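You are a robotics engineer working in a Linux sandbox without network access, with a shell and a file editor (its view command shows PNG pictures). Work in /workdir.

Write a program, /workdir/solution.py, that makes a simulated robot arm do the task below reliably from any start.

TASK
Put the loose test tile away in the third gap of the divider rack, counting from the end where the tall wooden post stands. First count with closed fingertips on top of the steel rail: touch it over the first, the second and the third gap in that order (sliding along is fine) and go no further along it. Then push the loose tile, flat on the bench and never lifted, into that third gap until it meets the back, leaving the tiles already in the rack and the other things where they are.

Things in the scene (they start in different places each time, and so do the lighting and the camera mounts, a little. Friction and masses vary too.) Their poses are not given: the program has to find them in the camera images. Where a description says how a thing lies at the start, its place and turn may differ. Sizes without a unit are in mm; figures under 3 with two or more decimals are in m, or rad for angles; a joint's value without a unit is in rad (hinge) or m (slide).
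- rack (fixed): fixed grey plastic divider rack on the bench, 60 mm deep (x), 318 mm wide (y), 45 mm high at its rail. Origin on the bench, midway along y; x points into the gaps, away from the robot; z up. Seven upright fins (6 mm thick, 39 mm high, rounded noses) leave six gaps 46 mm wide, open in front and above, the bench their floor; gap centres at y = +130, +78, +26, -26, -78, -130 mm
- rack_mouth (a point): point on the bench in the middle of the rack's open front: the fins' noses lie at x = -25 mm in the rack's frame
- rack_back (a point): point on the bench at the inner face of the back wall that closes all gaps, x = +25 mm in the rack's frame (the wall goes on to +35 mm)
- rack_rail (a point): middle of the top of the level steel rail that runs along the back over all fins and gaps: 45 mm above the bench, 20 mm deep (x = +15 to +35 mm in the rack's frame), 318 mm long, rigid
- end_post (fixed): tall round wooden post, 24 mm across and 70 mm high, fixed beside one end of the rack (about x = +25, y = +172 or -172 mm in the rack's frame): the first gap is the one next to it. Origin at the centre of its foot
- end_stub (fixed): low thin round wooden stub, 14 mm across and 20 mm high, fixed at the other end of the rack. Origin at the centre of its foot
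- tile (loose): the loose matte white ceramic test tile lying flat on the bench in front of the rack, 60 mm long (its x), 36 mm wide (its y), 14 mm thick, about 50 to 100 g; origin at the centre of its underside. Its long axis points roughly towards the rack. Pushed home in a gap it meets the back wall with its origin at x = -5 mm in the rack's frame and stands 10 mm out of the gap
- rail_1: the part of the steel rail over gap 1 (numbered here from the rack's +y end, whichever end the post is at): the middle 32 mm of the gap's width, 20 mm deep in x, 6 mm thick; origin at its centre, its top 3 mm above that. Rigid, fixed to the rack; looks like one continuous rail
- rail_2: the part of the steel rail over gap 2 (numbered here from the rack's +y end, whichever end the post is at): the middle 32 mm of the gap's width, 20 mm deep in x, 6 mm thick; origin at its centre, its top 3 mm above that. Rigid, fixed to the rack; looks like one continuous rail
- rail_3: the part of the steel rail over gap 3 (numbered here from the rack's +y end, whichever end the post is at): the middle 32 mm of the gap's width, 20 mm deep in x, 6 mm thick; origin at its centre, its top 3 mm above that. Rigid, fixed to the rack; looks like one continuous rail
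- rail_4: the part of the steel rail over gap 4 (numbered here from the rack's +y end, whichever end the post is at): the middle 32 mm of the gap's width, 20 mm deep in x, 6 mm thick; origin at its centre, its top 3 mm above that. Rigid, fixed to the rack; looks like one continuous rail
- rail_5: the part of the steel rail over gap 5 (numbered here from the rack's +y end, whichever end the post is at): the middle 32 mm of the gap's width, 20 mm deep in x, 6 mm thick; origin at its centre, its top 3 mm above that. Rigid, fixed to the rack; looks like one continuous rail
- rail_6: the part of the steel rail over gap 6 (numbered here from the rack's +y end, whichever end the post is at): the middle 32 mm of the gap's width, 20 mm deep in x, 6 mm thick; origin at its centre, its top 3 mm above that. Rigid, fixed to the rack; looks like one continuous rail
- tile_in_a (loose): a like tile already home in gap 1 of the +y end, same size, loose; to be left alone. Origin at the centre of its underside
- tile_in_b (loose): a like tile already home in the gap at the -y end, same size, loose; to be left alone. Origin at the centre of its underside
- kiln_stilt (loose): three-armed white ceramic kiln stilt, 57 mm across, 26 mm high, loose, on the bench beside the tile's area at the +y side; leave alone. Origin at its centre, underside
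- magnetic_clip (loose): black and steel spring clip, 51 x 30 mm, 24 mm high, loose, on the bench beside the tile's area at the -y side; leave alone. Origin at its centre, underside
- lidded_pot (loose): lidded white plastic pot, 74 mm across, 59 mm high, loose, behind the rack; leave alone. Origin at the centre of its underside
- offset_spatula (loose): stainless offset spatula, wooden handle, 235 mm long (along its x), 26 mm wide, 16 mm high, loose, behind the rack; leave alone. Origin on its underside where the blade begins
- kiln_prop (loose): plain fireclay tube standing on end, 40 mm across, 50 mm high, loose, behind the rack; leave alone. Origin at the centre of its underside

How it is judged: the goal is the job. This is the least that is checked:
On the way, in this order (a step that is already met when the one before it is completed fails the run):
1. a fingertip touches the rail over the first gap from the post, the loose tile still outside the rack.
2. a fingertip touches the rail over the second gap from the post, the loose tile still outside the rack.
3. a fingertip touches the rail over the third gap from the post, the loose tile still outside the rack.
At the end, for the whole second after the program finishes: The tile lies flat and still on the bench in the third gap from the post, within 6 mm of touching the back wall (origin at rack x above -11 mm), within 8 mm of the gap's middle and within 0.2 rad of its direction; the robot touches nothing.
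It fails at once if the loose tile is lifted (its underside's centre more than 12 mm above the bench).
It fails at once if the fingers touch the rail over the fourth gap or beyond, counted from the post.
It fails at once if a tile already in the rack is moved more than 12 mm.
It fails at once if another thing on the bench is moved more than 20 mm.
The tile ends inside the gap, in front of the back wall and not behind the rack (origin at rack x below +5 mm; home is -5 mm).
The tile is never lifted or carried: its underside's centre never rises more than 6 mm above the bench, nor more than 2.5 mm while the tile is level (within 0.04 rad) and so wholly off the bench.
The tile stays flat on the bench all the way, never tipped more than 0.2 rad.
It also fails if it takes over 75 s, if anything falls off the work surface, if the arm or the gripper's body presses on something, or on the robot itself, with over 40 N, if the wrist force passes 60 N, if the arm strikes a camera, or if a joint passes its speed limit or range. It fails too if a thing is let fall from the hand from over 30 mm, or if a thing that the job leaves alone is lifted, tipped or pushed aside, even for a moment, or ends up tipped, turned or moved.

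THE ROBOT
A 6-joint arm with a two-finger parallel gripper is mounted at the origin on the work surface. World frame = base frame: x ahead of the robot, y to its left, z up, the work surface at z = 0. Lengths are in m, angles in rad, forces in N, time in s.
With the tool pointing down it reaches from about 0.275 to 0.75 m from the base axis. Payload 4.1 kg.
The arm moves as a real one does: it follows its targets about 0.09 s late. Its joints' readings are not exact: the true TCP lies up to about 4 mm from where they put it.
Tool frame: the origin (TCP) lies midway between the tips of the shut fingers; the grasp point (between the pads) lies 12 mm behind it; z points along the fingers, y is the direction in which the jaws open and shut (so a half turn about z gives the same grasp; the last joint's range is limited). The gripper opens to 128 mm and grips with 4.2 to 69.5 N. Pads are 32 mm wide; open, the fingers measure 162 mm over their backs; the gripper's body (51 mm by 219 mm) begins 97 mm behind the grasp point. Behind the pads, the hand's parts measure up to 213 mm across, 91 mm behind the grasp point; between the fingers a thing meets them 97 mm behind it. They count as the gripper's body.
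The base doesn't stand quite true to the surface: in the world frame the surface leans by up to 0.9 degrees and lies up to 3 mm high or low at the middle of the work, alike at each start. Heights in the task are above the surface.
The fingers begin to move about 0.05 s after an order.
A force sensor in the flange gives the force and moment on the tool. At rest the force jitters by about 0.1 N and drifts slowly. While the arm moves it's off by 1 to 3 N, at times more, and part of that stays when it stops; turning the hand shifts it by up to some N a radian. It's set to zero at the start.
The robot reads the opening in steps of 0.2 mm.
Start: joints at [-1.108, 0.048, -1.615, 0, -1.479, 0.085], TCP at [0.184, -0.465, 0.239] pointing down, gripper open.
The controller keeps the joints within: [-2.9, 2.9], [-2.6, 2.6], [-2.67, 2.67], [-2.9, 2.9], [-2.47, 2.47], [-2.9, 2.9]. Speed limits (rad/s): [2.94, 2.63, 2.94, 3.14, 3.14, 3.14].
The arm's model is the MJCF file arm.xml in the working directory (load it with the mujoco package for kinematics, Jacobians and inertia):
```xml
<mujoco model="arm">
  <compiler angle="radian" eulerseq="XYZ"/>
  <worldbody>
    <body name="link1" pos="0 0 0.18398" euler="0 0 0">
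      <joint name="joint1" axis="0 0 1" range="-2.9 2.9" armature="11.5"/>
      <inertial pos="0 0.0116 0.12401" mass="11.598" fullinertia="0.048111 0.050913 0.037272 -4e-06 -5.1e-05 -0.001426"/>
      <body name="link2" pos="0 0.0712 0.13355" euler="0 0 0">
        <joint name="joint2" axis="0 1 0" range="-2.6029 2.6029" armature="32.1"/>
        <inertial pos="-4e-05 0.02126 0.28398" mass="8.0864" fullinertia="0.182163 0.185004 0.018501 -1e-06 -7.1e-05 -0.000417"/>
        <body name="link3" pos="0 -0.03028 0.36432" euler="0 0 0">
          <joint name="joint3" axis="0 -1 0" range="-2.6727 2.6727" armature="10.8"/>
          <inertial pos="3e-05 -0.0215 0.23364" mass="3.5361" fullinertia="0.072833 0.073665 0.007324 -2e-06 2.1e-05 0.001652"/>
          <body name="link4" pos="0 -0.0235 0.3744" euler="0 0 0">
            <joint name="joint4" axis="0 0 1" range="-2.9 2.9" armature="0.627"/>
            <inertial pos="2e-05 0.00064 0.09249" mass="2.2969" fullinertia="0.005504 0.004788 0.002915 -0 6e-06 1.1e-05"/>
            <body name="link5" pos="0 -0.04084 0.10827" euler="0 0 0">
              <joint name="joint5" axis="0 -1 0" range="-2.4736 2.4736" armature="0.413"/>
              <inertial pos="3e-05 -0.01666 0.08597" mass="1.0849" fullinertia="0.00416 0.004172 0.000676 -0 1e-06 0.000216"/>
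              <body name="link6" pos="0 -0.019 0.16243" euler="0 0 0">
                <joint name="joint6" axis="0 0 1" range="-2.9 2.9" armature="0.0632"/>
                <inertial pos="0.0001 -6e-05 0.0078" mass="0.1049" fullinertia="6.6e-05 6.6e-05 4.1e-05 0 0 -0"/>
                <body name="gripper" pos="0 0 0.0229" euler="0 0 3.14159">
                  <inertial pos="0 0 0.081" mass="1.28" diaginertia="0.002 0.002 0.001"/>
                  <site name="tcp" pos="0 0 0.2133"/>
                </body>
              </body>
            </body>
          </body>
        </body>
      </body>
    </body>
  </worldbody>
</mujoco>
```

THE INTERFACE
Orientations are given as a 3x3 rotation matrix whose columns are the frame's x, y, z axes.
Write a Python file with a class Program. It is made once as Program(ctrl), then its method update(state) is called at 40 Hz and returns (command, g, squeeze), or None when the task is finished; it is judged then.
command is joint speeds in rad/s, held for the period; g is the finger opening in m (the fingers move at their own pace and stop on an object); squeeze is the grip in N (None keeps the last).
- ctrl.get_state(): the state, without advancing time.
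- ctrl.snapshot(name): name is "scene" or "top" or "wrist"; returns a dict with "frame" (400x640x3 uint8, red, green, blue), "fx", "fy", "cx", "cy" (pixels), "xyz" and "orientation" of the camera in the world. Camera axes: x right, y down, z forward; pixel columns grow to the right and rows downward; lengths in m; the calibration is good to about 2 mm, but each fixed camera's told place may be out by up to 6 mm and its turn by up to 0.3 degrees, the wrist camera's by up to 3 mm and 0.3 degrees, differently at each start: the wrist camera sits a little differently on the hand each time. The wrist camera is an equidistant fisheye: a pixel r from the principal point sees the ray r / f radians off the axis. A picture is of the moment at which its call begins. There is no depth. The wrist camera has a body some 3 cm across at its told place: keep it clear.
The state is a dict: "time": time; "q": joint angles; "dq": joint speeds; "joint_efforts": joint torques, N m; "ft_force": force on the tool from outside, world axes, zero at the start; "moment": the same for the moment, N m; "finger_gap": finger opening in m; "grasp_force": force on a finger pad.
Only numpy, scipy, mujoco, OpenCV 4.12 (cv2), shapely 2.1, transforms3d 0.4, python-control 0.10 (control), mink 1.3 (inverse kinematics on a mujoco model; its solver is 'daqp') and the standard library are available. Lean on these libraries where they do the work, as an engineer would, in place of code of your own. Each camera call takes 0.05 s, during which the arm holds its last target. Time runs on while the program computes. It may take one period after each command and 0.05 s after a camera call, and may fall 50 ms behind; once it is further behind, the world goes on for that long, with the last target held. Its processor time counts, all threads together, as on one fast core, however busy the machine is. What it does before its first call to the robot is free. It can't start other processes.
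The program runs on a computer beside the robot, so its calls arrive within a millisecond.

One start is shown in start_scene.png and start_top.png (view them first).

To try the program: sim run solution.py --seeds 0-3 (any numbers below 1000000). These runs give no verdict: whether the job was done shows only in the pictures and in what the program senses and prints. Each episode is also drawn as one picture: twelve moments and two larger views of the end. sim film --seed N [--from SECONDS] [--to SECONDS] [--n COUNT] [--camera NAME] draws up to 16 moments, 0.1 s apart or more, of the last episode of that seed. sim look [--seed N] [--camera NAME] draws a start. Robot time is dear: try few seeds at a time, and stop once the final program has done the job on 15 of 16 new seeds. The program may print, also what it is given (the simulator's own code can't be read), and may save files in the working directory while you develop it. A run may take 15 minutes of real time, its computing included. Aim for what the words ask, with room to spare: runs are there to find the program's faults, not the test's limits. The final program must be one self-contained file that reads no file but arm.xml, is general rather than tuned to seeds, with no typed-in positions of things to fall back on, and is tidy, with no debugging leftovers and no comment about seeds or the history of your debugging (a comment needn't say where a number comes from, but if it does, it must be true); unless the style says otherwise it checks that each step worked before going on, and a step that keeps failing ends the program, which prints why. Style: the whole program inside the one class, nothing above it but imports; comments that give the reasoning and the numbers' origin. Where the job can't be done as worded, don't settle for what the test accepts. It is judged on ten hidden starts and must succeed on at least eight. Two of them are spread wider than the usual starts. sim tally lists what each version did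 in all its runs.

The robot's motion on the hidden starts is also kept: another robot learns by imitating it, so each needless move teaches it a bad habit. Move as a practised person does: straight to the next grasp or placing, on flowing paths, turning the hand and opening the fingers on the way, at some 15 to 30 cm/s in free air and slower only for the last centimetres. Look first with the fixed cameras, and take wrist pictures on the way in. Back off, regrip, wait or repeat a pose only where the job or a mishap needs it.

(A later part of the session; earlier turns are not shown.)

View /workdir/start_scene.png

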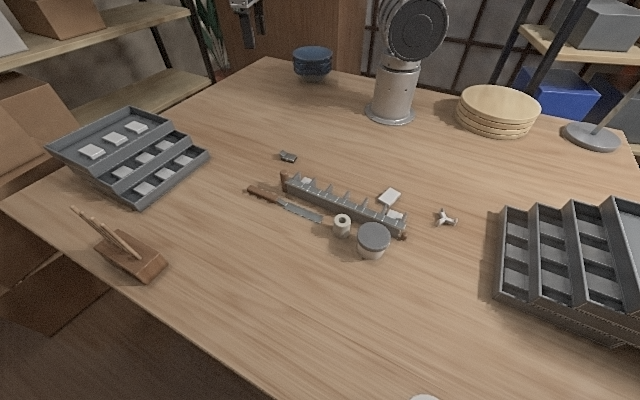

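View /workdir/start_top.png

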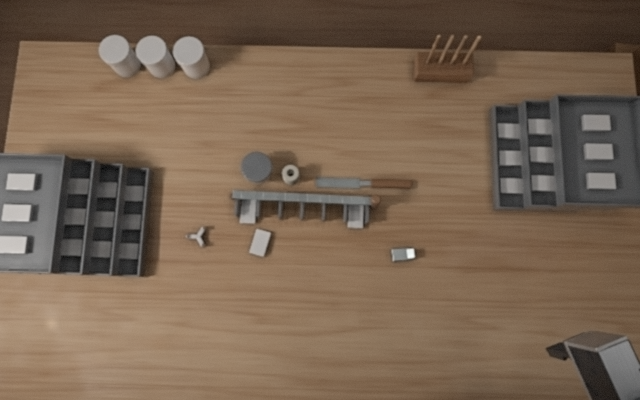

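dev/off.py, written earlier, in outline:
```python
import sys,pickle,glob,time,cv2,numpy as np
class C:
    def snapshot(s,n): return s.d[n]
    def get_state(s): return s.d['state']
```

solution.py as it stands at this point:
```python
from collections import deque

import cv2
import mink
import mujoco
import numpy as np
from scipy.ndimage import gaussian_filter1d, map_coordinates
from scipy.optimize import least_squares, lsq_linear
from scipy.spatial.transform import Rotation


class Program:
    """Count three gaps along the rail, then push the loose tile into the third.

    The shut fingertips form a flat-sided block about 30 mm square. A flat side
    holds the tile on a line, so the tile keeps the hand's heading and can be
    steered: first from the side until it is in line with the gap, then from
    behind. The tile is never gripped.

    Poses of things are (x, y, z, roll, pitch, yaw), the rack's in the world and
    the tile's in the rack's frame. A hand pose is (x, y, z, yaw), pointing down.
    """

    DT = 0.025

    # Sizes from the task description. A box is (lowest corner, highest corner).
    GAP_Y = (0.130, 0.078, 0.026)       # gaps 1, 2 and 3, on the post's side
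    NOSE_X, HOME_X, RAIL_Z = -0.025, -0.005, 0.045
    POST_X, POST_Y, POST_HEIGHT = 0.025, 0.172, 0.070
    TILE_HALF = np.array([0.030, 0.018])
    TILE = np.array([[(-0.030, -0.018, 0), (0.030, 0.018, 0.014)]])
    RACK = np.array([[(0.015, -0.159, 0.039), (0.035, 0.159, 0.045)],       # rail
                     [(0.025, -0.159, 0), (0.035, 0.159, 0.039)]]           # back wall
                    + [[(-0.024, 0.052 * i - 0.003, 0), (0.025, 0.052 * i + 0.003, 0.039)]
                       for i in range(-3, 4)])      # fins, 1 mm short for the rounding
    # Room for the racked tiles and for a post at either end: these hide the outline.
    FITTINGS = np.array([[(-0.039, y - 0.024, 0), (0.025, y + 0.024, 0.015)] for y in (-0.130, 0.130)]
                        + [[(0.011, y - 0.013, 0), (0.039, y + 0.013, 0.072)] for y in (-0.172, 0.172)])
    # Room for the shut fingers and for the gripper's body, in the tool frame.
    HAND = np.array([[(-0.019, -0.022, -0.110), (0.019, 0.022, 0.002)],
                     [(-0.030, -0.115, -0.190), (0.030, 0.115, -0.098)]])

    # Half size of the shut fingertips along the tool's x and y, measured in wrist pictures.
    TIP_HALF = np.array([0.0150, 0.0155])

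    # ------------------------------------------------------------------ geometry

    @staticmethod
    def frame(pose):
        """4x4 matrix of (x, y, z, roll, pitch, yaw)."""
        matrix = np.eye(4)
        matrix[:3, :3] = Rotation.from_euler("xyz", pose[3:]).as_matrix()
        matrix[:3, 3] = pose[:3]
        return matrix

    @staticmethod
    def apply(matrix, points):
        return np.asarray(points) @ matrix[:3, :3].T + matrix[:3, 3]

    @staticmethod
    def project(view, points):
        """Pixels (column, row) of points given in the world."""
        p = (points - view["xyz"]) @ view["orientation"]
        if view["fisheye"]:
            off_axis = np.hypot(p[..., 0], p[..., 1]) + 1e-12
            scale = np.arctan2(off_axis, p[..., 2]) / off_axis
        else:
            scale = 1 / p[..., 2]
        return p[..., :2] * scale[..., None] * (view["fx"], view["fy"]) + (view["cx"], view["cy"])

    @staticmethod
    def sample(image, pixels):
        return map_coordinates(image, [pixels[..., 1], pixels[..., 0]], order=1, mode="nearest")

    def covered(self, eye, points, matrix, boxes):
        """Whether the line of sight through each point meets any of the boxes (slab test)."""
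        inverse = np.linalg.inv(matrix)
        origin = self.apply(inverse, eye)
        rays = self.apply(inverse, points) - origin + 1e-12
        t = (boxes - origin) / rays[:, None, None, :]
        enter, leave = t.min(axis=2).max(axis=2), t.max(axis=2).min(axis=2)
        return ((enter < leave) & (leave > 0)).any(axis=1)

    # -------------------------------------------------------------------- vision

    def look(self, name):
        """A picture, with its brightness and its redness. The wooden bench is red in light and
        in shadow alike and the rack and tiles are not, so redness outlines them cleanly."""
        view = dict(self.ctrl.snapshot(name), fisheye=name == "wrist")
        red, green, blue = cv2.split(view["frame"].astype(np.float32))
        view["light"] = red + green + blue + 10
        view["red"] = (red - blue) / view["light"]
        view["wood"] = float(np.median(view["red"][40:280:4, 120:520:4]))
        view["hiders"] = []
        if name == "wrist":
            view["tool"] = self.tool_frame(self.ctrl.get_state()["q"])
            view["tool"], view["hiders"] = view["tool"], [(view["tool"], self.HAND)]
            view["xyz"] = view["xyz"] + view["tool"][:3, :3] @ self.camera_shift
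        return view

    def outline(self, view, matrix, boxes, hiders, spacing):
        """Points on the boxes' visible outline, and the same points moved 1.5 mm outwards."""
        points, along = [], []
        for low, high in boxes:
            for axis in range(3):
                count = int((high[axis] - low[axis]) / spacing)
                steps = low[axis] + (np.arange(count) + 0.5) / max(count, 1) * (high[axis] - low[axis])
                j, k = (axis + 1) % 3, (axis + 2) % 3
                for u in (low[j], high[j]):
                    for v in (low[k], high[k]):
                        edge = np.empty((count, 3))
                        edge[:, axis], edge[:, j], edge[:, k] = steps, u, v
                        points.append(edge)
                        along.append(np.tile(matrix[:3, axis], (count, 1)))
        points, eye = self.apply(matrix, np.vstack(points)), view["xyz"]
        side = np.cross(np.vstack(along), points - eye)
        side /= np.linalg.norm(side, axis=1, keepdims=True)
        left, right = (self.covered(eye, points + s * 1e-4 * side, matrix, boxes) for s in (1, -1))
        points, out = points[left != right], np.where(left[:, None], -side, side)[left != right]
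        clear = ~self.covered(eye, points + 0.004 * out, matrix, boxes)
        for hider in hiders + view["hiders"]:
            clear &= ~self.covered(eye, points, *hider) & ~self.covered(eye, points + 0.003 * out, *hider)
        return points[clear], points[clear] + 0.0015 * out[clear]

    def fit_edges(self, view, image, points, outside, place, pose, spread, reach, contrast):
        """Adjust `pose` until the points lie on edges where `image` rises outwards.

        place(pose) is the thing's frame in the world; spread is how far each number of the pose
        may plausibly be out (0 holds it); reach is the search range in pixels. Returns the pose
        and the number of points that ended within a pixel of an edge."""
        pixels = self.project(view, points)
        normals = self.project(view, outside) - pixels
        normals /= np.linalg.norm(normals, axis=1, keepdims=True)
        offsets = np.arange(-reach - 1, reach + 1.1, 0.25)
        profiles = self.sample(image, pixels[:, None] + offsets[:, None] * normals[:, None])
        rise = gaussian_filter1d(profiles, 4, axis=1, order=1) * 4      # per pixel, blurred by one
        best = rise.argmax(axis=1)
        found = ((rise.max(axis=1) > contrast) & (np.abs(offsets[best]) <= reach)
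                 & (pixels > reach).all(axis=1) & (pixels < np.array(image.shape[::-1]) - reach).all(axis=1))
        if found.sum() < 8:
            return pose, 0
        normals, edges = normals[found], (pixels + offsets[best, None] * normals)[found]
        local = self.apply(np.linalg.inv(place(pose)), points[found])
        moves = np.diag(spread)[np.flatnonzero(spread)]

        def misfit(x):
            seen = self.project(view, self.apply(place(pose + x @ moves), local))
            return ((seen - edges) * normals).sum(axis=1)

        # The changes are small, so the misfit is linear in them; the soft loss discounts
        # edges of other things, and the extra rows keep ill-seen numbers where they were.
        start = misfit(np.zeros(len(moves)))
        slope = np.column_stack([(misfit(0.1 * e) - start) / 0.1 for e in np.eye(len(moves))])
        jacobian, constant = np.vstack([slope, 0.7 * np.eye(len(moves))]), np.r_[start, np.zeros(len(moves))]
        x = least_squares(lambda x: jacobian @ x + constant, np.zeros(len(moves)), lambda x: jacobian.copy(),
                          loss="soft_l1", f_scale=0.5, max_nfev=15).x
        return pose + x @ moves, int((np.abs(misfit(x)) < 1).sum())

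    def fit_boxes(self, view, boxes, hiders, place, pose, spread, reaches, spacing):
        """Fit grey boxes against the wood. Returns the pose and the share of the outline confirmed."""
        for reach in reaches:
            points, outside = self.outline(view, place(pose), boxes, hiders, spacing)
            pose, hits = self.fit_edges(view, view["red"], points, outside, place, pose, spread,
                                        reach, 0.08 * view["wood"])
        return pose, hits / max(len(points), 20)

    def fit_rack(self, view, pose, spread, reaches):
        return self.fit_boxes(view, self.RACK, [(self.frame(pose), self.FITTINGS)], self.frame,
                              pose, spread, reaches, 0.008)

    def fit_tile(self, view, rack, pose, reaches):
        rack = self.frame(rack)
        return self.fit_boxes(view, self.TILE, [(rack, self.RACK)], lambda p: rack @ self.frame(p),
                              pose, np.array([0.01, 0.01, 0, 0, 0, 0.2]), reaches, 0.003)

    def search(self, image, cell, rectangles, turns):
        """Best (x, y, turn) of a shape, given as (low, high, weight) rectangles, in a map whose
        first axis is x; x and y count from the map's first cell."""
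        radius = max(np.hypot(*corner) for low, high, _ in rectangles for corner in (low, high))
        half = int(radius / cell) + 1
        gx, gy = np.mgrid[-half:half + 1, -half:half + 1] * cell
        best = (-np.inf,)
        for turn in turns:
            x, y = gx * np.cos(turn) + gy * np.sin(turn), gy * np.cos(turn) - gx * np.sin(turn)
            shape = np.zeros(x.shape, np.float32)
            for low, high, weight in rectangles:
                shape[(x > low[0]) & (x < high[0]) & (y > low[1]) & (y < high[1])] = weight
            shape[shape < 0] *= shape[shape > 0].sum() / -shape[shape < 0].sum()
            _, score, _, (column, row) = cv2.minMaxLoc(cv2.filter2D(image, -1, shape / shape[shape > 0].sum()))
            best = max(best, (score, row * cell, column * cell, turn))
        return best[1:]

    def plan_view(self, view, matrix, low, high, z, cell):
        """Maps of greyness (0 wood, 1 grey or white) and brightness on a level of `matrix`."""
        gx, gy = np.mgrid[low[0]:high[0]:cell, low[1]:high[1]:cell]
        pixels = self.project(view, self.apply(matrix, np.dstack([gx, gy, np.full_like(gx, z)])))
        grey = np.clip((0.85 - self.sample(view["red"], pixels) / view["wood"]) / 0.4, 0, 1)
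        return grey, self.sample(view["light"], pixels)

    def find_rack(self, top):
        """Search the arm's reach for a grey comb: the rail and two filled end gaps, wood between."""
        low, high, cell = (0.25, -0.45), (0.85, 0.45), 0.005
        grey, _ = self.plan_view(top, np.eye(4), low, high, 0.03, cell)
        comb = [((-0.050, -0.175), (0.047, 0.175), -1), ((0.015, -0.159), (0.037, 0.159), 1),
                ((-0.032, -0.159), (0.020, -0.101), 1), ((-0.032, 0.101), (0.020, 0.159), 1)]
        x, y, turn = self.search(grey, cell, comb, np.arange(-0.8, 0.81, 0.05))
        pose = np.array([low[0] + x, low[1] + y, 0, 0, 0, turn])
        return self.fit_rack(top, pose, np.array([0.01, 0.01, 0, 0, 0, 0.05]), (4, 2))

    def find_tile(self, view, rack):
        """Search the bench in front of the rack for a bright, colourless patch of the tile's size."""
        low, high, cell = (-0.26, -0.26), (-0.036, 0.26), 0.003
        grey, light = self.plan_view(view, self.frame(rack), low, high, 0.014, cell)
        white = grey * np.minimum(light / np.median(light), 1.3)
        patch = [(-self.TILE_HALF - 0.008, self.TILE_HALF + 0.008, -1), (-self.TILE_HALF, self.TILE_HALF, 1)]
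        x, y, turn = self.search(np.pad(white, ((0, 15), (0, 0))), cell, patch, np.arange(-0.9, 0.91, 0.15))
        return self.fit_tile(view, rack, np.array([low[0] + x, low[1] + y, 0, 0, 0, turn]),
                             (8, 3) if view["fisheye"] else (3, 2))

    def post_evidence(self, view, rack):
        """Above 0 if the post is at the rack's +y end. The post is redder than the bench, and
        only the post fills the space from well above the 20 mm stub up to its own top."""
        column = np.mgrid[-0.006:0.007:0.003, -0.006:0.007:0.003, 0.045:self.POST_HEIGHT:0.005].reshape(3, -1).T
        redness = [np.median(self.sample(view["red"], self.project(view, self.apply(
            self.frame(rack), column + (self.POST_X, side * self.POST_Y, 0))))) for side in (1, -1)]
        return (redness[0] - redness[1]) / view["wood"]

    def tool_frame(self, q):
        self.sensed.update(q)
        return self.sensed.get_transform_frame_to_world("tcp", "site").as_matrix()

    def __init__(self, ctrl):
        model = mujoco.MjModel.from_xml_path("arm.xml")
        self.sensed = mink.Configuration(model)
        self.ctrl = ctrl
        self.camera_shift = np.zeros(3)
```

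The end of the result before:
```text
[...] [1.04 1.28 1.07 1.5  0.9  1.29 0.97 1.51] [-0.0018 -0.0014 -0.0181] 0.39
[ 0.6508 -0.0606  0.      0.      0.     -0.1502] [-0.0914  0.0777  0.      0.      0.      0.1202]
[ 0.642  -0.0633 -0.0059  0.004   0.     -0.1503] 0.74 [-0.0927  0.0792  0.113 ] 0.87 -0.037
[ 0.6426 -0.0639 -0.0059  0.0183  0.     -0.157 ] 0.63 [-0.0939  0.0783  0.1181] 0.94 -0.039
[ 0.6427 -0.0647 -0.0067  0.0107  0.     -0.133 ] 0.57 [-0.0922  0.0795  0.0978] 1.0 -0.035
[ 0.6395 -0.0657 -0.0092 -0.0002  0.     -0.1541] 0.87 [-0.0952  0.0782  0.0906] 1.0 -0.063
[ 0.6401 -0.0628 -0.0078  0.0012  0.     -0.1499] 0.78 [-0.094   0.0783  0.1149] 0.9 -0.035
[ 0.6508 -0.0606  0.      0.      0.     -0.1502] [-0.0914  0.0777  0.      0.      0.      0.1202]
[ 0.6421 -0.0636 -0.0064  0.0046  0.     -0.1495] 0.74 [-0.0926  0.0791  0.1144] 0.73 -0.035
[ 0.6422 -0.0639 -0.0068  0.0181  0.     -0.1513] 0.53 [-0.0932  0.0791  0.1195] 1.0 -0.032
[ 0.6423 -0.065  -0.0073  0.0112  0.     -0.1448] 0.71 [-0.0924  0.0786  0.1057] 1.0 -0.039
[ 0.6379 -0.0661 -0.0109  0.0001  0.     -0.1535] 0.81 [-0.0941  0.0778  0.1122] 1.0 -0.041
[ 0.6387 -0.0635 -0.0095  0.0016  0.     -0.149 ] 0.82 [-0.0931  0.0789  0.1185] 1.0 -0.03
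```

```bash
cd /workdir; cat > dev/t3.py <<'E'
import sys; sys.path.insert(0,'dev')
from off import *
from scipy.optimize import least_squares
from scipy.ndimage import gaussian_filter1d
c=C();P=Program(c)
V=[]
for i,f in enumerate(sorted(glob.glob('data/cap_*.pkl'))):
    c.d=pickle.load(open(f,'rb')); V.append((i,P.look('wrist'),c.d['state']['finger_gap']))
log,pics=pickle.load(open('data/explore.pkl','rb'))
for n,p,st in pics:
    if n=='wrist': c.d={n:p,'state':st}; V.append((3,P.look(n),st['finger_gap']))
V=V[:11]+V[12:]
def model(g,xf,t0,k,dp):
    pts=[];out=[]
    for s in(1,-1):
        for h in np.arange(.002,.04,.003): pts.append((xf,s*(g/2+t0+k*h),-h)); out.append((0,s,0))
        for y in np.arange(.002,.0075,.001): pts.append((xf-dp,s*(g/2+y),0)); out.append((1,0,0))
        for y in np.arange(.0105,.0135,.001): pts.append((xf,s*(g/2+y),0)); out.append((1,0,0))
    return np.array(pts),np.array(out,float)
x=np.r_[.0145,.015,.06,.001,np.zeros(24)]
for it,reach in enumerate((7,3,2)):
    E=[]
    for i,v,g in V:
        p,o=model(g,*x[:4]); p=p-x[4+3*i:7+3*i]
        px=P.project(v,P.apply(v['tool'],p)); 
        tg=np.where(o[:,:1]==1,[[0,1,0]],[[0,0,1]])*1e-3
        t=P.project(v,P.apply(v['tool'],p+tg))-px; n=t[:,::-1]*[1,-1]; n/=np.linalg.norm(n,axis=1)[:,None]
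        n*=np.sign(((P.project(v,P.apply(v['tool'],p+o*1e-3))-px)*n).sum(1))[:,None]
        of=np.arange(-reach-1,reach+1.1,.1)
        pr=gaussian_filter1d(P.sample(v['light'],px[:,None]+of[:,None]*n[:,None]),10,axis=1,order=1)
        E.append((px+of[pr.argmax(1)][:,None]*n,n))
    def res(x):
        r=[]
        for (i,v,g),(e,n) in zip(V,E):
            p,o=model(g,*x[:4]); r.append(((P.project(v,P.apply(v['tool'],p-x[4+3*i:7+3*i]))-e)*n).sum(1))
        return np.r_[np.concatenate(r),x[4:]*30]
    s=least_squares(res,x,loss='soft_l1',f_scale=.5,x_scale=.001); x=s.x; print(x[:4]*[1e3,1e3,1,1e3],np.median(abs(s.fun)))
print(x[4:].reshape(-1,3)*1e3)
E
python dev/t3.py
```

```text
[14.5356 15.275   0.0336  1.1757] 0.1199603347382086
[14.4412 15.4862  0.0298  1.1971] 0.10382608704676224
[14.4424 15.4906  0.0295  1.2007] 0.10085279417570422
[[ 0.9497  1.4047 -0.0451]
 [ 1.8141 -0.7556 -1.0042]
 [-0.5086 -0.6964  1.0958]
 [ 1.2661 -1.3833  0.803 ]
 [-2.5468 -1.1767 -1.7046]
 [-0.0438 -1.4206  1.4114]
 [-0.0603 -0.1314  0.2523]
 [-0.8853 -0.9012 -2.713 ]]
```

```bash
cd /workdir; python - <<'E'
s=open('solution.py').read()
s=s[:s.index("    def post_evidence")]
s=s.replace('''    # Half size of the shut fingertips along the tool's x and y, measured in wrist pictures.
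    TIP_HALF = np.array([0.0150, 0.0155])
''','''    # Half size of the shut fingertips: in x half the given pad width, in y a finger's thickness
    # as measured in wrist pictures.
    TIP_HALF = np.array([0.016, 0.0155])
    # Fingertips above the bench when pushing. The bench's lean can make this 3 mm more or less,
    # which still clears the bench and still meets the 14 mm tile.
    PUSH_Z = 0.006
    STAND_OFF = 0.008       # from fingertips to tile before a push: several times the vision error
    PRESS = 6.0             # N on the rail: twice the force sensor's error in motion

    def __init__(self, ctrl):
        model = mujoco.MjModel.from_xml_path("arm.xml")
        self.sensed, self.ordered = mink.Configuration(model), mink.Configuration(model)
        self.task = mink.FrameTask("tcp", "site", position_cost=1.0, orientation_cost=0.3)
        self.limits = [mink.ConfigurationLimit(model),      # 2 rad/s: well under every joint's limit
                       mink.VelocityLimit(model, {f"joint{i}": 2.0 for i in range(1, 7)})]
        self.ctrl, self.state = ctrl, ctrl.get_state()
        self.ordered.update(self.state["q"])
        # The hand follows a 0.3 s weighted mean of the way points, which rounds corners and
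        # ramps speeds, so that one move flows into the next.
        self.weights = np.hanning(14)[1:-1] / np.hanning(14).sum()
        self.trail = deque([self.hand()] * len(self.weights), maxlen=len(self.weights))
        self.forces = deque([self.state["ft_force"]], maxlen=8)
        self.camera_shift = np.zeros(3)     # true less told place of the wrist camera, tool frame
        self.rack = self.tile = self.side = self.bench_z = None
        self.steps = self.job()

    def update(self, state):
        self.state = state
        self.forces.append(state["ft_force"])
        try:
            return next(self.steps), 0.0, 20.0      # the fingers stay shut throughout
        except StopIteration:
            return None
        except RuntimeError as reason:
            print("Stopped:", reason)
            return None

    # ------------------------------------------------------------------- the job

    def job(self):
        self.survey()
        yield from self.count()
        yield from self.put_away()
        print("The tile is home in the third gap.")

    def survey(self):
        """Find the rack, the tile and the post's end with the fixed cameras."""
        for _ in range(3):
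            top = self.look("top")
            self.rack, rack_seen = self.find_rack(top)
            self.tile, tile_seen = self.find_tile(top)
            evidence = self.post_evidence(top) + self.post_evidence(self.look("scene"))
            if rack_seen > 0.4 and tile_seen > 0.6 and abs(evidence) > 0.2:
                self.side, self.bench_z = np.sign(evidence), 0.0
                self.calibrate_wrist_camera()
                return
        raise RuntimeError(f"no clear view (rack {rack_seen:.2f}, tile {tile_seen:.2f}, post {evidence:.2f})")

    def count(self):
        """Touch the rail over gap 1 and slide along it, over gap 2, to gap 3."""
        # The fingertips' middle runs 5 mm in front of the rail's, so that they hardly overhang
        # the things behind it. They start and stop 4 mm beyond the gaps' middles: whichever of
        # their edges lies lower then comes onto the middle part of each gap's rail.
        x, first, last = 0.020, self.side * (self.GAP_Y[0] + 0.004), self.side * (self.GAP_Y[2] - 0.004)
        above = self.over_bench(x, first, self.RAIL_Z + 0.030)
        way = above - self.trail[-1]
        yield from self.go(np.r_[above[:2] - 0.06 * way[:2] / np.hypot(*way[:2]), 0.095, above[3]], 0.28)
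        view = self.refresh()
        if self.side * self.post_evidence(view) < -0.2:
            raise RuntimeError("the cameras disagree about the post's end")
        self.bench_z = self.rack[2]
        yield from self.go(self.over_bench(x, first, self.RAIL_Z + 0.030), 0.18)
        yield from self.go(self.over_bench(x, first, self.RAIL_Z + 0.006), 0.08)
        yield from self.go(self.over_bench(x, first, self.RAIL_Z + 0.002), 0.015)
        rest = self.resting_force()
        if not (yield from self.go(self.over_bench(x, first, self.RAIL_Z - 0.010), 0.012,
                                   lambda: self.state["ft_force"][2] - rest[2] > 3)):
            raise RuntimeError("the rail was not felt over the first gap")
        felt = yield from self.slide(self.over_bench(x, last, 0), rest[2])
        for number, y in enumerate(self.GAP_Y, 1):
            over_gap = felt[np.abs(self.side * felt[:, 0] - y) < 0.010, 1]
            if not len(over_gap) or np.median(over_gap) < self.PRESS / 2:
                raise RuntimeError(f"the rail was not felt over gap {number}")
        self.bench_z = self.hand()[2] - self.RAIL_Z
        yield from self.go(self.over_bench(x - 0.004, last, self.RAIL_Z + 0.016), 0.12)

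    def slide(self, goal, rest):
        """Slide level to `goal`, pressing down. Returns (rack y, force) for each moment."""
        start, felt = self.trail[-1], []
        z = start[2]
        duration = np.hypot(*(goal - start)[:2]) / 0.07
        for t in np.arange(-0.25, duration + 0.15, self.DT):      # 0.25 s for the force to build
            force = self.state["ft_force"][2] - rest
            felt.append((self.in_rack(self.hand())[1], force))
            z += np.clip(0.0003 * (force - self.PRESS), -0.01, 0.01) * self.DT
            pose = start + (goal - start) * (1 - np.cos(np.pi * np.clip(t / duration, 0, 1))) / 2
            pose[2] = z
            self.trail.extend([pose] * len(self.trail))
            yield self.follow(pose)
        return np.array(felt)

    def put_away(self):
        """Line the tile up with the gap if need be, push it home and check it. One round does it
        unless something slips."""
        for _ in range(4):
            if self.plan_entry()[1] > 0.0015:
                yield from self.line_up()
            else:
                yield from self.hop(self.pusher(self.tile[[0, 1, 5]], 0, self.STAND_OFF))
            self.refresh(need_tile=True)
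            path, miss = self.plan_entry()
            if miss > 0.003:        # the gap leaves 5 mm on either side
                continue
            met_wall = yield from self.push_home(path)
            self.refresh(need_tile=True)
            if (met_wall and abs(self.tile[0] - self.HOME_X) < 0.004
                    and abs(self.tile[1] - self.side * self.GAP_Y[2]) < 0.007 and abs(self.tile[5]) < 0.15):
                yield from self.settle()
                return
        yield from self.go(self.trail[-1] + (0, 0, 0.04, 0), 0.15)
        yield from self.settle()
        raise RuntimeError(f"the tile will not go home; it lies at {self.tile[[0, 1, 5]].round(3)} in the rack's frame")

    def line_up(self):
        """Push the tile's long side until it faces the gap, then go round the corner behind it."""
        heading, path = self.plan_line_up()
        yield from self.hop(self.pusher(path[0], heading, self.STAND_OFF))
        yield from self.push(path, heading, 0.08)
        yield from self.settle()
        x, y, turn = self.in_rack(self.hand(), heading)
        self.tile[[0, 1, 5]] = x, y, turn
        beside, behind = (self.pusher((x, y, turn), h, self.STAND_OFF) for h in (heading, 0))
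        corner = beside + behind - self.over_bench(x, y, self.PUSH_Z, turn)
        yield from self.go(beside, 0.08)
        yield from self.go(corner, 0.15)
        yield from self.go(behind, 0.12)

    def push_home(self, path):
        """Push the tile in from behind and withdraw. Returns whether it met the back wall."""
        yield from self.go(self.pusher(path[0], 0, self.STAND_OFF / 2), 0.05)
        met_wall = False
        if not (yield from self.push(path, 0, 0.05)):
            ahead, rest = self.frame(self.rack)[:3, 0], self.resting_force()
            met_wall = yield from self.go(self.pusher((self.HOME_X + 0.008, path[-1, 1], 0), 0), 0.012,
                                          lambda: (rest - self.state["ft_force"]) @ ahead > 4)
        pose = self.in_rack(self.hand(), 0)
        self.tile[[0, 1, 5]] = pose
        # Straight back first: rising while still touching would drag the tile's end up.
        yield from self.go(self.pusher(pose, 0, 0.010), 0.06)
        yield from self.go(self.pusher(pose, 0, 0.030) + (0, 0, 0.04, 0), 0.15)
        return met_wall

    def push(self, path, heading, speed):
        """Move the tile along `path`. Returns True if stopped by something in its way."""
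        rest = self.resting_force()

        def blocked():
            return np.linalg.norm(self.state["ft_force"] - rest) > 9

        for i, pose in enumerate(path):
            if (yield from self.go(self.pusher(pose, heading), speed if i else 0.04, blocked)):
                return True
        return False

    def hop(self, goal):
        """Pass over the tile (14 mm) and the things beside it (26 mm) and come down at `goal`."""
        height = self.bench_z + 0.040
        if self.trail[-1][2] < height:
            yield from self.go(np.r_[self.trail[-1][:2], height, self.trail[-1][3]], 0.15)
        yield from self.go(np.r_[goal[:2], height, goal[3]], 0.20)
        rest = self.resting_force()
        if (yield from self.go(goal, 0.08, lambda: self.state["ft_force"][2] - rest[2] > 8)):
            yield from self.go(self.trail[-1] + (0, 0, 0.03, 0), 0.10)
            yield from self.settle()
            raise RuntimeError("something lies under the fingertips beside the tile")

    # ------------------------------------------------------------ planning pushes

    def steer(self, heading, length, wishes):
        """Plan a push of `length` along `heading` (0 or a quarter turn, in the rack's frame)
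        during which the tile stays flat against the fingertips.

        With the tile's half length a along the push and its weight on its corners, the case
        hardest to turn, a force that acts `lever` off the middle of the face and `slant` off
        its normal moves the tile crabwise by that slant and turns it by -(a slant + lever) / a^2
        per metre. The lever is kept within 10 of the 15.5 mm that the fingertips offer, the
        slant within a friction coefficient of 0.25.

        wishes(along, across, turn) gives misfits that are linear in the last two. Returns the
        tile's way as rows of (x, y, turn)."""
        count, a = 16, self.TILE_HALF[1 if heading else 0]
        step, axes = length / count, self.frame((0, 0, 0, 0, 0, heading))[:2, :2]
        along, across = self.tile[:2] @ axes
        along = along + step * np.arange(count + 1)

        def roll_out(u):
            slant, lever = 0.25 * u[:count], 0.010 * u[count:]
            turn = self.tile[5] - np.r_[0, np.cumsum(a * slant + lever)] * step / a ** 2
            return along, across + np.r_[0, np.cumsum((turn[1:] + turn[:-1]) / 2 + slant)] * step, turn

        def misfit(u):      # the last terms favour gentle and steady steering
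            return np.r_[wishes(*roll_out(u)), 5e-4 * u, 1e-3 * np.diff(u.reshape(2, -1)).ravel()]

        idle = misfit(np.zeros(2 * count))
        effect = np.column_stack([misfit(u) - idle for u in np.eye(2 * count)])
        along, across, turn = roll_out(lsq_linear(effect, -idle, (-1, 1), method="bvls").x)
        return np.column_stack([np.column_stack([along, across]) @ axes.T, turn])

    def plan_line_up(self):
        """Heading and way of the sideways push. It is at least long enough to straighten the tile
        (by 0.03 rad a millimetre), leaves it aimed at the gap, and keeps or makes a 30 mm run-up."""
        offset = self.tile[1] - self.side * self.GAP_Y[2]
        direction, length = -np.sign(offset), max(abs(offset), abs(self.tile[5]) / 30, 0.003)
        aim = -(offset + direction * length) / (2 * self.TILE_HALF[0])
        x = min(self.tile[0], self.NOSE_X - self.TILE_HALF[0] - 0.030)
        heading = direction * np.pi / 2
        return heading, self.steer(heading, length, lambda along, across, turn: np.r_[
            0.3 * (across + direction * x), 0.005 * (turn - aim), 0.1 * (turn[-2:] - aim)])

    def plan_entry(self):
        """Way of the push from behind, to 4 mm short of home, and how far from the gap's middle
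        the part of the tile that is between the fins would come at worst."""
        def offsets(along, across, turn):
            inside = along + self.TILE_HALF[0] > self.NOSE_X - 0.003
            across = across - self.side * self.GAP_Y[2]
            return np.r_[(across + self.TILE_HALF[0] * turn)[inside],
                         (across + (self.NOSE_X - along) * turn)[inside]]

        path = self.steer(0, max(self.HOME_X - 0.004 - self.tile[0], 0.001),
                          lambda along, across, turn: np.r_[offsets(along, across, turn), 0.05 * turn[-2:]])
        in_gap = self.tile[0] + self.TILE_HALF[0] > self.NOSE_X + 0.005     # the fins guide it from here
        miss = np.abs(offsets(*path.T)).max()
        return path, 0.0 if in_gap and miss < 0.010 else miss

    # -------------------------------------------------------------------- motion

    def follow(self, pose):
        """Joint speeds that bring the arm's target to the hand pose in one period."""
        self.task.set_target(mink.SE3.from_matrix(self.frame((*pose[:3], np.pi, 0, pose[3]))))
        speeds = mink.solve_ik(self.ordered, [self.task], self.DT, "daqp", 1e-6, limits=self.limits)
        self.ordered.integrate_inplace(speeds, self.DT)
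        return speeds

    def go(self, goal, speed, stop=None):
        """Lead the hand to `goal`, turning it at up to 1 rad/s. If stop() comes true, halt where
        the hand is, dropping the way it has yet to catch up, and return True."""
        start = self.trail[-1]
        duration = max(np.linalg.norm((goal - start)[:3]) / speed, abs(goal[3] - start[3]))
        count = max(round(duration / self.DT), 1)
        for i in range(1, count + 1):
            if stop and stop():
                self.trail.extend([self.hand()] * len(self.trail))
                return True
            self.trail.append(start + (goal - start) * i / count)
            yield self.follow(self.weights @ np.array(self.trail))
        return False

    def settle(self):
        """Let the hand run out to the last way point: the mean's span and the arm's lag."""
        for _ in range(len(self.trail) + 2):
            yield from self.go(self.trail[-1], 1.0)

    def resting_force(self):
        """The sensor's present zero, which shifts as the hand turns and travels."""
        return np.median(self.forces, axis=0)
''')
s=s.replace('''    @staticmethod
    def project(''','''    def tool_frame(self, q):
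        self.sensed.update(q)
        return self.sensed.get_transform_frame_to_world("tcp", "site").as_matrix()

    def hand(self):
        tool = self.tool_frame(self.state["q"])
        return np.r_[tool[:3, 3], np.arctan2(tool[1, 0], tool[0, 0])]

    def over_bench(self, x, y, height, turn=0.0):
        """Hand pose for a place and turn in the rack's frame, at a height above the bench."""
        return np.r_[self.apply(self.frame(self.rack), (x, y, 0))[:2], self.bench_z + height, self.rack[5] + turn]

    def arm_length(self, heading, turn, clearance=0.0):
        """From the fingertips' middle to the tile's when they push it along `heading`."""
        axis = 1 if heading else 0
        length = self.TILE_HALF[axis] + self.TIP_HALF[axis] + clearance
        return length * np.array([np.cos(heading + turn), np.sin(heading + turn)])

    def pusher(self, tile, heading, clearance=0.0):
        """Hand pose that pushes a tile at (x, y, turn) along `heading`."""
        return self.over_bench(*(tile[:2] - self.arm_length(heading, tile[2], clearance)), self.PUSH_Z, tile[2])

    def in_rack(self, hand, heading=None):
        """(x, y, turn) in the rack's frame of a hand pose, or of the tile it pushes along `heading`."""
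        place, turn = self.apply(np.linalg.inv(self.frame(self.rack)), hand[:3])[:2], hand[3] - self.rack[5]
        return np.r_[place if heading is None else place + self.arm_length(heading, turn), turn]

    @staticmethod
    def project(''')
s=s.replace('''        view["red"] = (red - blue) / view["light"]
        view["wood"] = float(np.median(view["red"][40:280:4, 120:520:4]))
''','''        # Dividing by brightness hides shadows but shifts blurred edges to their dark side, so
        # the plain difference is kept for the final fit. Each map is 1 on the bench, which
        # fills most of the middle of every picture.
        for key, image in (("red", (red - blue) / view["light"]), ("plain", red - blue),
                           ("rust", (red - green) / view["light"])):
            view[key] = image / np.median(image[40:280:4, 120:520:4])
''')
s=s.replace('''            view["tool"], view["hiders"] = view["tool"], [(view["tool"], self.HAND)]
''','''            view["hiders"] = [(view["tool"], self.HAND)]
''')
s=s.replace('''        for reach in reaches:
            points, outside = self.outline(view, place(pose), boxes, hiders, spacing)
            pose, hits = self.fit_edges(view, view["red"], points, outside, place, pose, spread,
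                                        reach, 0.08 * view["wood"])
''','''        for key, reach in [("red", reach) for reach in reaches] + [("plain", 2)]:
            points, outside = self.outline(view, place(pose), boxes, hiders, spacing)
            pose, hits = self.fit_edges(view, view[key], points, outside, place, pose, spread, reach, 0.04)
''')
s=s.replace('self.sample(view["red"], pixels) / view["wood"])','self.sample(view["red"], pixels))')
s=s.replace("def find_tile(self, view, rack):","def find_tile(self, view):").replace("self.plan_view(view, self.frame(rack),","self.plan_view(view, self.frame(self.rack),").replace("return self.fit_tile(view, rack, np.array","return self.fit_tile(view, np.array")
s=s.replace("""    def fit_tile(self, view, rack, pose, reaches):
        rack = self.frame(rack)""","""    def fit_tile(self, view, pose, reaches):
        rack = self.frame(self.rack)""")
s+='''    def post_evidence(self, view):
        """Above 0 if the post is at the rack's +y end. The post is rustier in colour than the
        bench, and only the post fills the space well above the 20 mm stub. The upper percentile
        lets most of the samples miss it, as they may with a camera told 6 mm out."""
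        column = np.mgrid[-0.010:0.011:0.002, -0.010:0.011:0.002, 0.045:self.POST_HEIGHT:0.005].reshape(3, -1).T
        rust = [np.percentile(self.sample(view["rust"], self.project(view, self.apply(
            self.frame(self.rack), column + (self.POST_X, side * self.POST_Y, 0)))), 85) for side in (1, -1)]
        return rust[0] - rust[1]

    def calibrate_wrist_camera(self):
        """Find where the wrist camera really sits from where it sees the open, dark fingers."""
        view, edges = self.look("wrist"), []
        for s in (1, -1):
            # As measured in wrist pictures: a finger's back slopes by 0.03, and its pad, 9 mm
            # thick, stands 1.2 mm behind its front.
            inner, (x, y) = self.state["finger_gap"] / 2, self.TIP_HALF
            edges += [[(x, s * (inner + y + 0.03 * h), -h), (0, s, 0)] for h in np.arange(0.002, 0.04, 0.003)]
            edges += [[(x - 0.0012 * (u < 0.009), s * (inner + u), 0), (1, 0, 0)]
                      for u in (0.002, 0.003, 0.004, 0.005, 0.006, 0.007, 0.011, 0.012, 0.013)]
        points, out = np.array(edges).transpose(1, 0, 2)
        along = np.where(out[:, :1] == 1, (0, 1, 0), (0, 0, 1))
        side = np.cross(along, points - self.apply(np.linalg.inv(view["tool"]), view["xyz"]))
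        side *= (np.sign((side * out).sum(axis=1)) / np.linalg.norm(side, axis=1))[:, None]

        def place(pose):
            return view["tool"] @ self.frame(pose)

        pose, light = np.zeros(6), view["light"] / np.median(view["light"][100:250, 120:520])
        for reach in (9, 3):
            pose, hits = self.fit_edges(view, light, self.apply(place(pose), points),
                                        self.apply(place(pose), points + 0.0015 * side), place, pose,
                                        np.array([0.004, 0.004, 0.004, 0, 0, 0]), reach, 0.04)
        if hits > 0.7 * len(points):        # otherwise the told place, good to 3 mm, has to do
            self.camera_shift = -pose[:3]

    def refresh(self, need_tile=False):
        """Refit the rack and the tile in a wrist picture, which ties both to the fingertips."""
        for _ in range(3):
            view = self.look("wrist")
            rack, seen = self.fit_rack(view, self.rack, np.array([0.01, 0.01, 0.005, 0.002, 0, 0.02]),
                                       (4,) if need_tile else (12, 4))
            if seen < 0.4:
                continue
            self.rack = rack
            tile, seen = self.fit_tile(view, self.tile, (8, 3))
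            if seen < 0.6 and need_tile:
                tile, seen = self.find_tile(view)
            if seen >= 0.6:
                self.tile = tile
            if seen >= 0.6 or not need_tile:
                return view
        raise RuntimeError("the wrist camera cannot make out the rack and the tile")
'''
open('solution.py','w').write(s)
E
cat > dev/wrap.txt <<'E'

import pickle, time as _t
_Base = Program
class Program(_Base):
    def __init__(s, ctrl):
        s.L=[]; s.P=[]; s.cmd=None
        super().__init__(ctrl)
    def look(s,n):
        v=super().look(n)
        s.P.append(dict(name=n,raw={k:v[k] for k in ('frame','fx','fy','cx','cy','xyz','orientation')},state=s.ctrl.get_state(),shift=s.camera_shift.copy()))
        return v
    def survey(s):
        super().survey(); s.P[-1].update(rack=s.rack.copy(),tile=s.tile.copy())
        print('survey',s.rack[[0,1,5]].round(4),s.tile[[0,1,5]].round(4),'side',s.side,'shift',(s.camera_shift*1e3).round(1),'post',s.ev)
        s.id='%.3f_%.3f'%(s.rack[0],s.rack[1])
    ev=[]
    def post_evidence(s,v):
        e=super().post_evidence(v); s.ev=s.ev+[round(float(e),2)]; return e
    def fit_boxes(s,*a):
        r=super().fit_boxes(*a); s.sh=getattr(s,'sh',[])+[round(r[1],2)]; return r
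    def refresh(s,*a,**k):
        t0=s.tile.copy(); c=_t.process_time()
        v=super().refresh(*a,**k); s.P[-1].update(rack=s.rack.copy(),tile=s.tile.copy())
        f=lambda t:(np.array([t[0]*1e3,(t[1]-s.side*.026)*1e3,t[5]])).round(2)
        print('t=%.2f'%s.state['time'],'rack',s.rack.round(4),'tile',f(t0),'->',f(s.tile),s.sh,'cpu %.0f'%((_t.process_time()-c)*1e3)); s.sh=[]
        return v
    def slide(s,*a):
        z0=s.hand()[2]; r=yield from super().slide(*a)
        print('slide z0 %.4f z1 %.4f vision %.4f'%(z0-.045,s.hand()[2]-.045,s.bench_z),'F min/med/max',r[10:,1].min().round(1),np.median(r[:,1]).round(1),r[:,1].max().round(1),'post',s.ev[-1]); return r
    def plan_entry(s):
        r=super().plan_entry(); print('  miss %.1f'%(r[1]*1e3)); return r
    def update(s,st):
        r=super().update(st)
        s.L.append(dict(st=st,hand=s.hand(),tgt=s.ordered.get_transform_frame_to_world('tcp','site').translation()))
        if r is None or len(s.L)%100==0: pickle.dump((s.L,s.P),open('/workdir/data/run_%s.pkl'%getattr(s,'id','x'),'wb'))
        if r is None: print('file',getattr(s,'id','x'))
        return r
np.set_printoptions(suppress=True,linewidth=200)
E
cat > dev/r.sh <<'E'
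cd /workdir; cat solution.py dev/wrap.txt > dev/dbg.py; sim run dev/dbg.py --seeds $1
E
cat > dev/t4.py <<'E'
import sys; sys.path.insert(0,'dev')
from off import *
c=C()
for f in sorted(glob.glob('data/cap_*.pkl')):
    c.d=pickle.load(open(f,'rb')); P=Program(c); t=time.time(); P.survey(); t=time.time()-t
    t1=time.time(); m=P.plan_entry()[1]; h,p=P.plan_line_up()
    print(P.side,P.camera_shift*1e3,P.post_evidence(P.look('top')),P.post_evidence(P.look('scene')),round(t,3),round(time.time()-t1,3),round(m,4),p[0],p[-1])
P.side=1
for x,y,th in [(-.085,0,.3),(-.085,.004,0),(-.085,.007,0),(-.085,.002,.45),(-.085,.005,-.5),(-.07,.01,.4),(-.07,.1,-.4),(-.07,.1,.4)]:
    P.tile=np.array([x,y+.026,0,0,0,th]); m=P.plan_entry()[1]; h,p=P.plan_line_up(); P.tile[[0,1,5]]=p[-1]; print((x,y,th),round(m,4),p[-1]-[0,.026,0],p[:,0].max().round(4),round(P.plan_entry()[1],4))
E
OMP_NUM_THREADS=1 python dev/t4.py
```

```text
1.0 [ 2.5134  1.4119 -0.0459] 0.71535766 1.0000565 0.088 0.007 0.0524 [-0.0846 -0.038  -0.0968] [-0.085  0.026  0.   ]
1.0 [ 3.4182 -0.7604 -1.0931] 0.41375637 1.4469507 0.084 0.006 0.0201 [-0.0894 -0.0151 -0.0325] [-0.0894  0.026   0.    ]
1.0 [ 1.0534 -0.6851  1.1137] 0.4192475 0.8652179 0.085 0.006 0.0191 [-0.084  -0.0169  0.1186] [-0.085  0.026 -0.   ]
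-1.0 [ 2.8675 -1.6209  0.7862] -0.37108958 -0.79101133 0.095 0.011 0.0871 [-0.0919  0.0778  0.1227] [-0.0919 -0.026   0.    ]
1.0 [-0.9597 -1.2132 -1.8906] 0.71465135 0.97312814 0.09 0.006 0.0073 [-0.088  -0.0154  0.2049] [-0.088  0.026 -0.   ]
1.0 [ 1.5269 -1.4279  1.4521] 0.047776222 0.77681994 0.085 0.007 0.1142 [-0.0802 -0.108   0.144 ] [-0.085  0.026 -0.   ]
-1.0 [ 1.5255 -0.1236  0.2586] -0.53770566 -0.87521815 0.086 0.007 0.0116 [-0.0868 -0.0545 -0.0182] [-0.0868 -0.026  -0.    ]
-1.0 [ 0.7066 -0.9167 -2.7487] -0.43052936 -0.56141627 0.098 0.007 0.0078 [-0.0845 -0.0158  0.2541] [-0.0835 -0.026  -0.0007]
(-0.085, 0, 0.3) 0.0007 [-0.075   0.0045  0.1056] -0.075 0.0005
(-0.085, 0.004, 0) 0.0001 [-0.085  0.     0.   ] -0.085 0.0
(-0.085, 0.007, 0) 0.0002 [-0.085  0.     0.   ] -0.085 0.0
(-0.085, 0.002, 0.45) 0.0109 [-0.0827 -0.013   0.2166] -0.0827 0.0003
(-0.085, 0.005, -0.5) 0.0069 [-0.0909 -0.0117  0.1967] -0.085 0.0002
(-0.07, 0.01, 0.4) 0.0208 [-0.0675 -0.0033  0.0539] -0.0675 0.0001
(-0.07, 0.1, -0.4) 0.0747 [-0.085  0.    -0.   ] -0.07 0.0
(-0.07, 0.1, 0.4) 0.1108 [-0.085  0.    -0.   ] -0.0687 0.0
```

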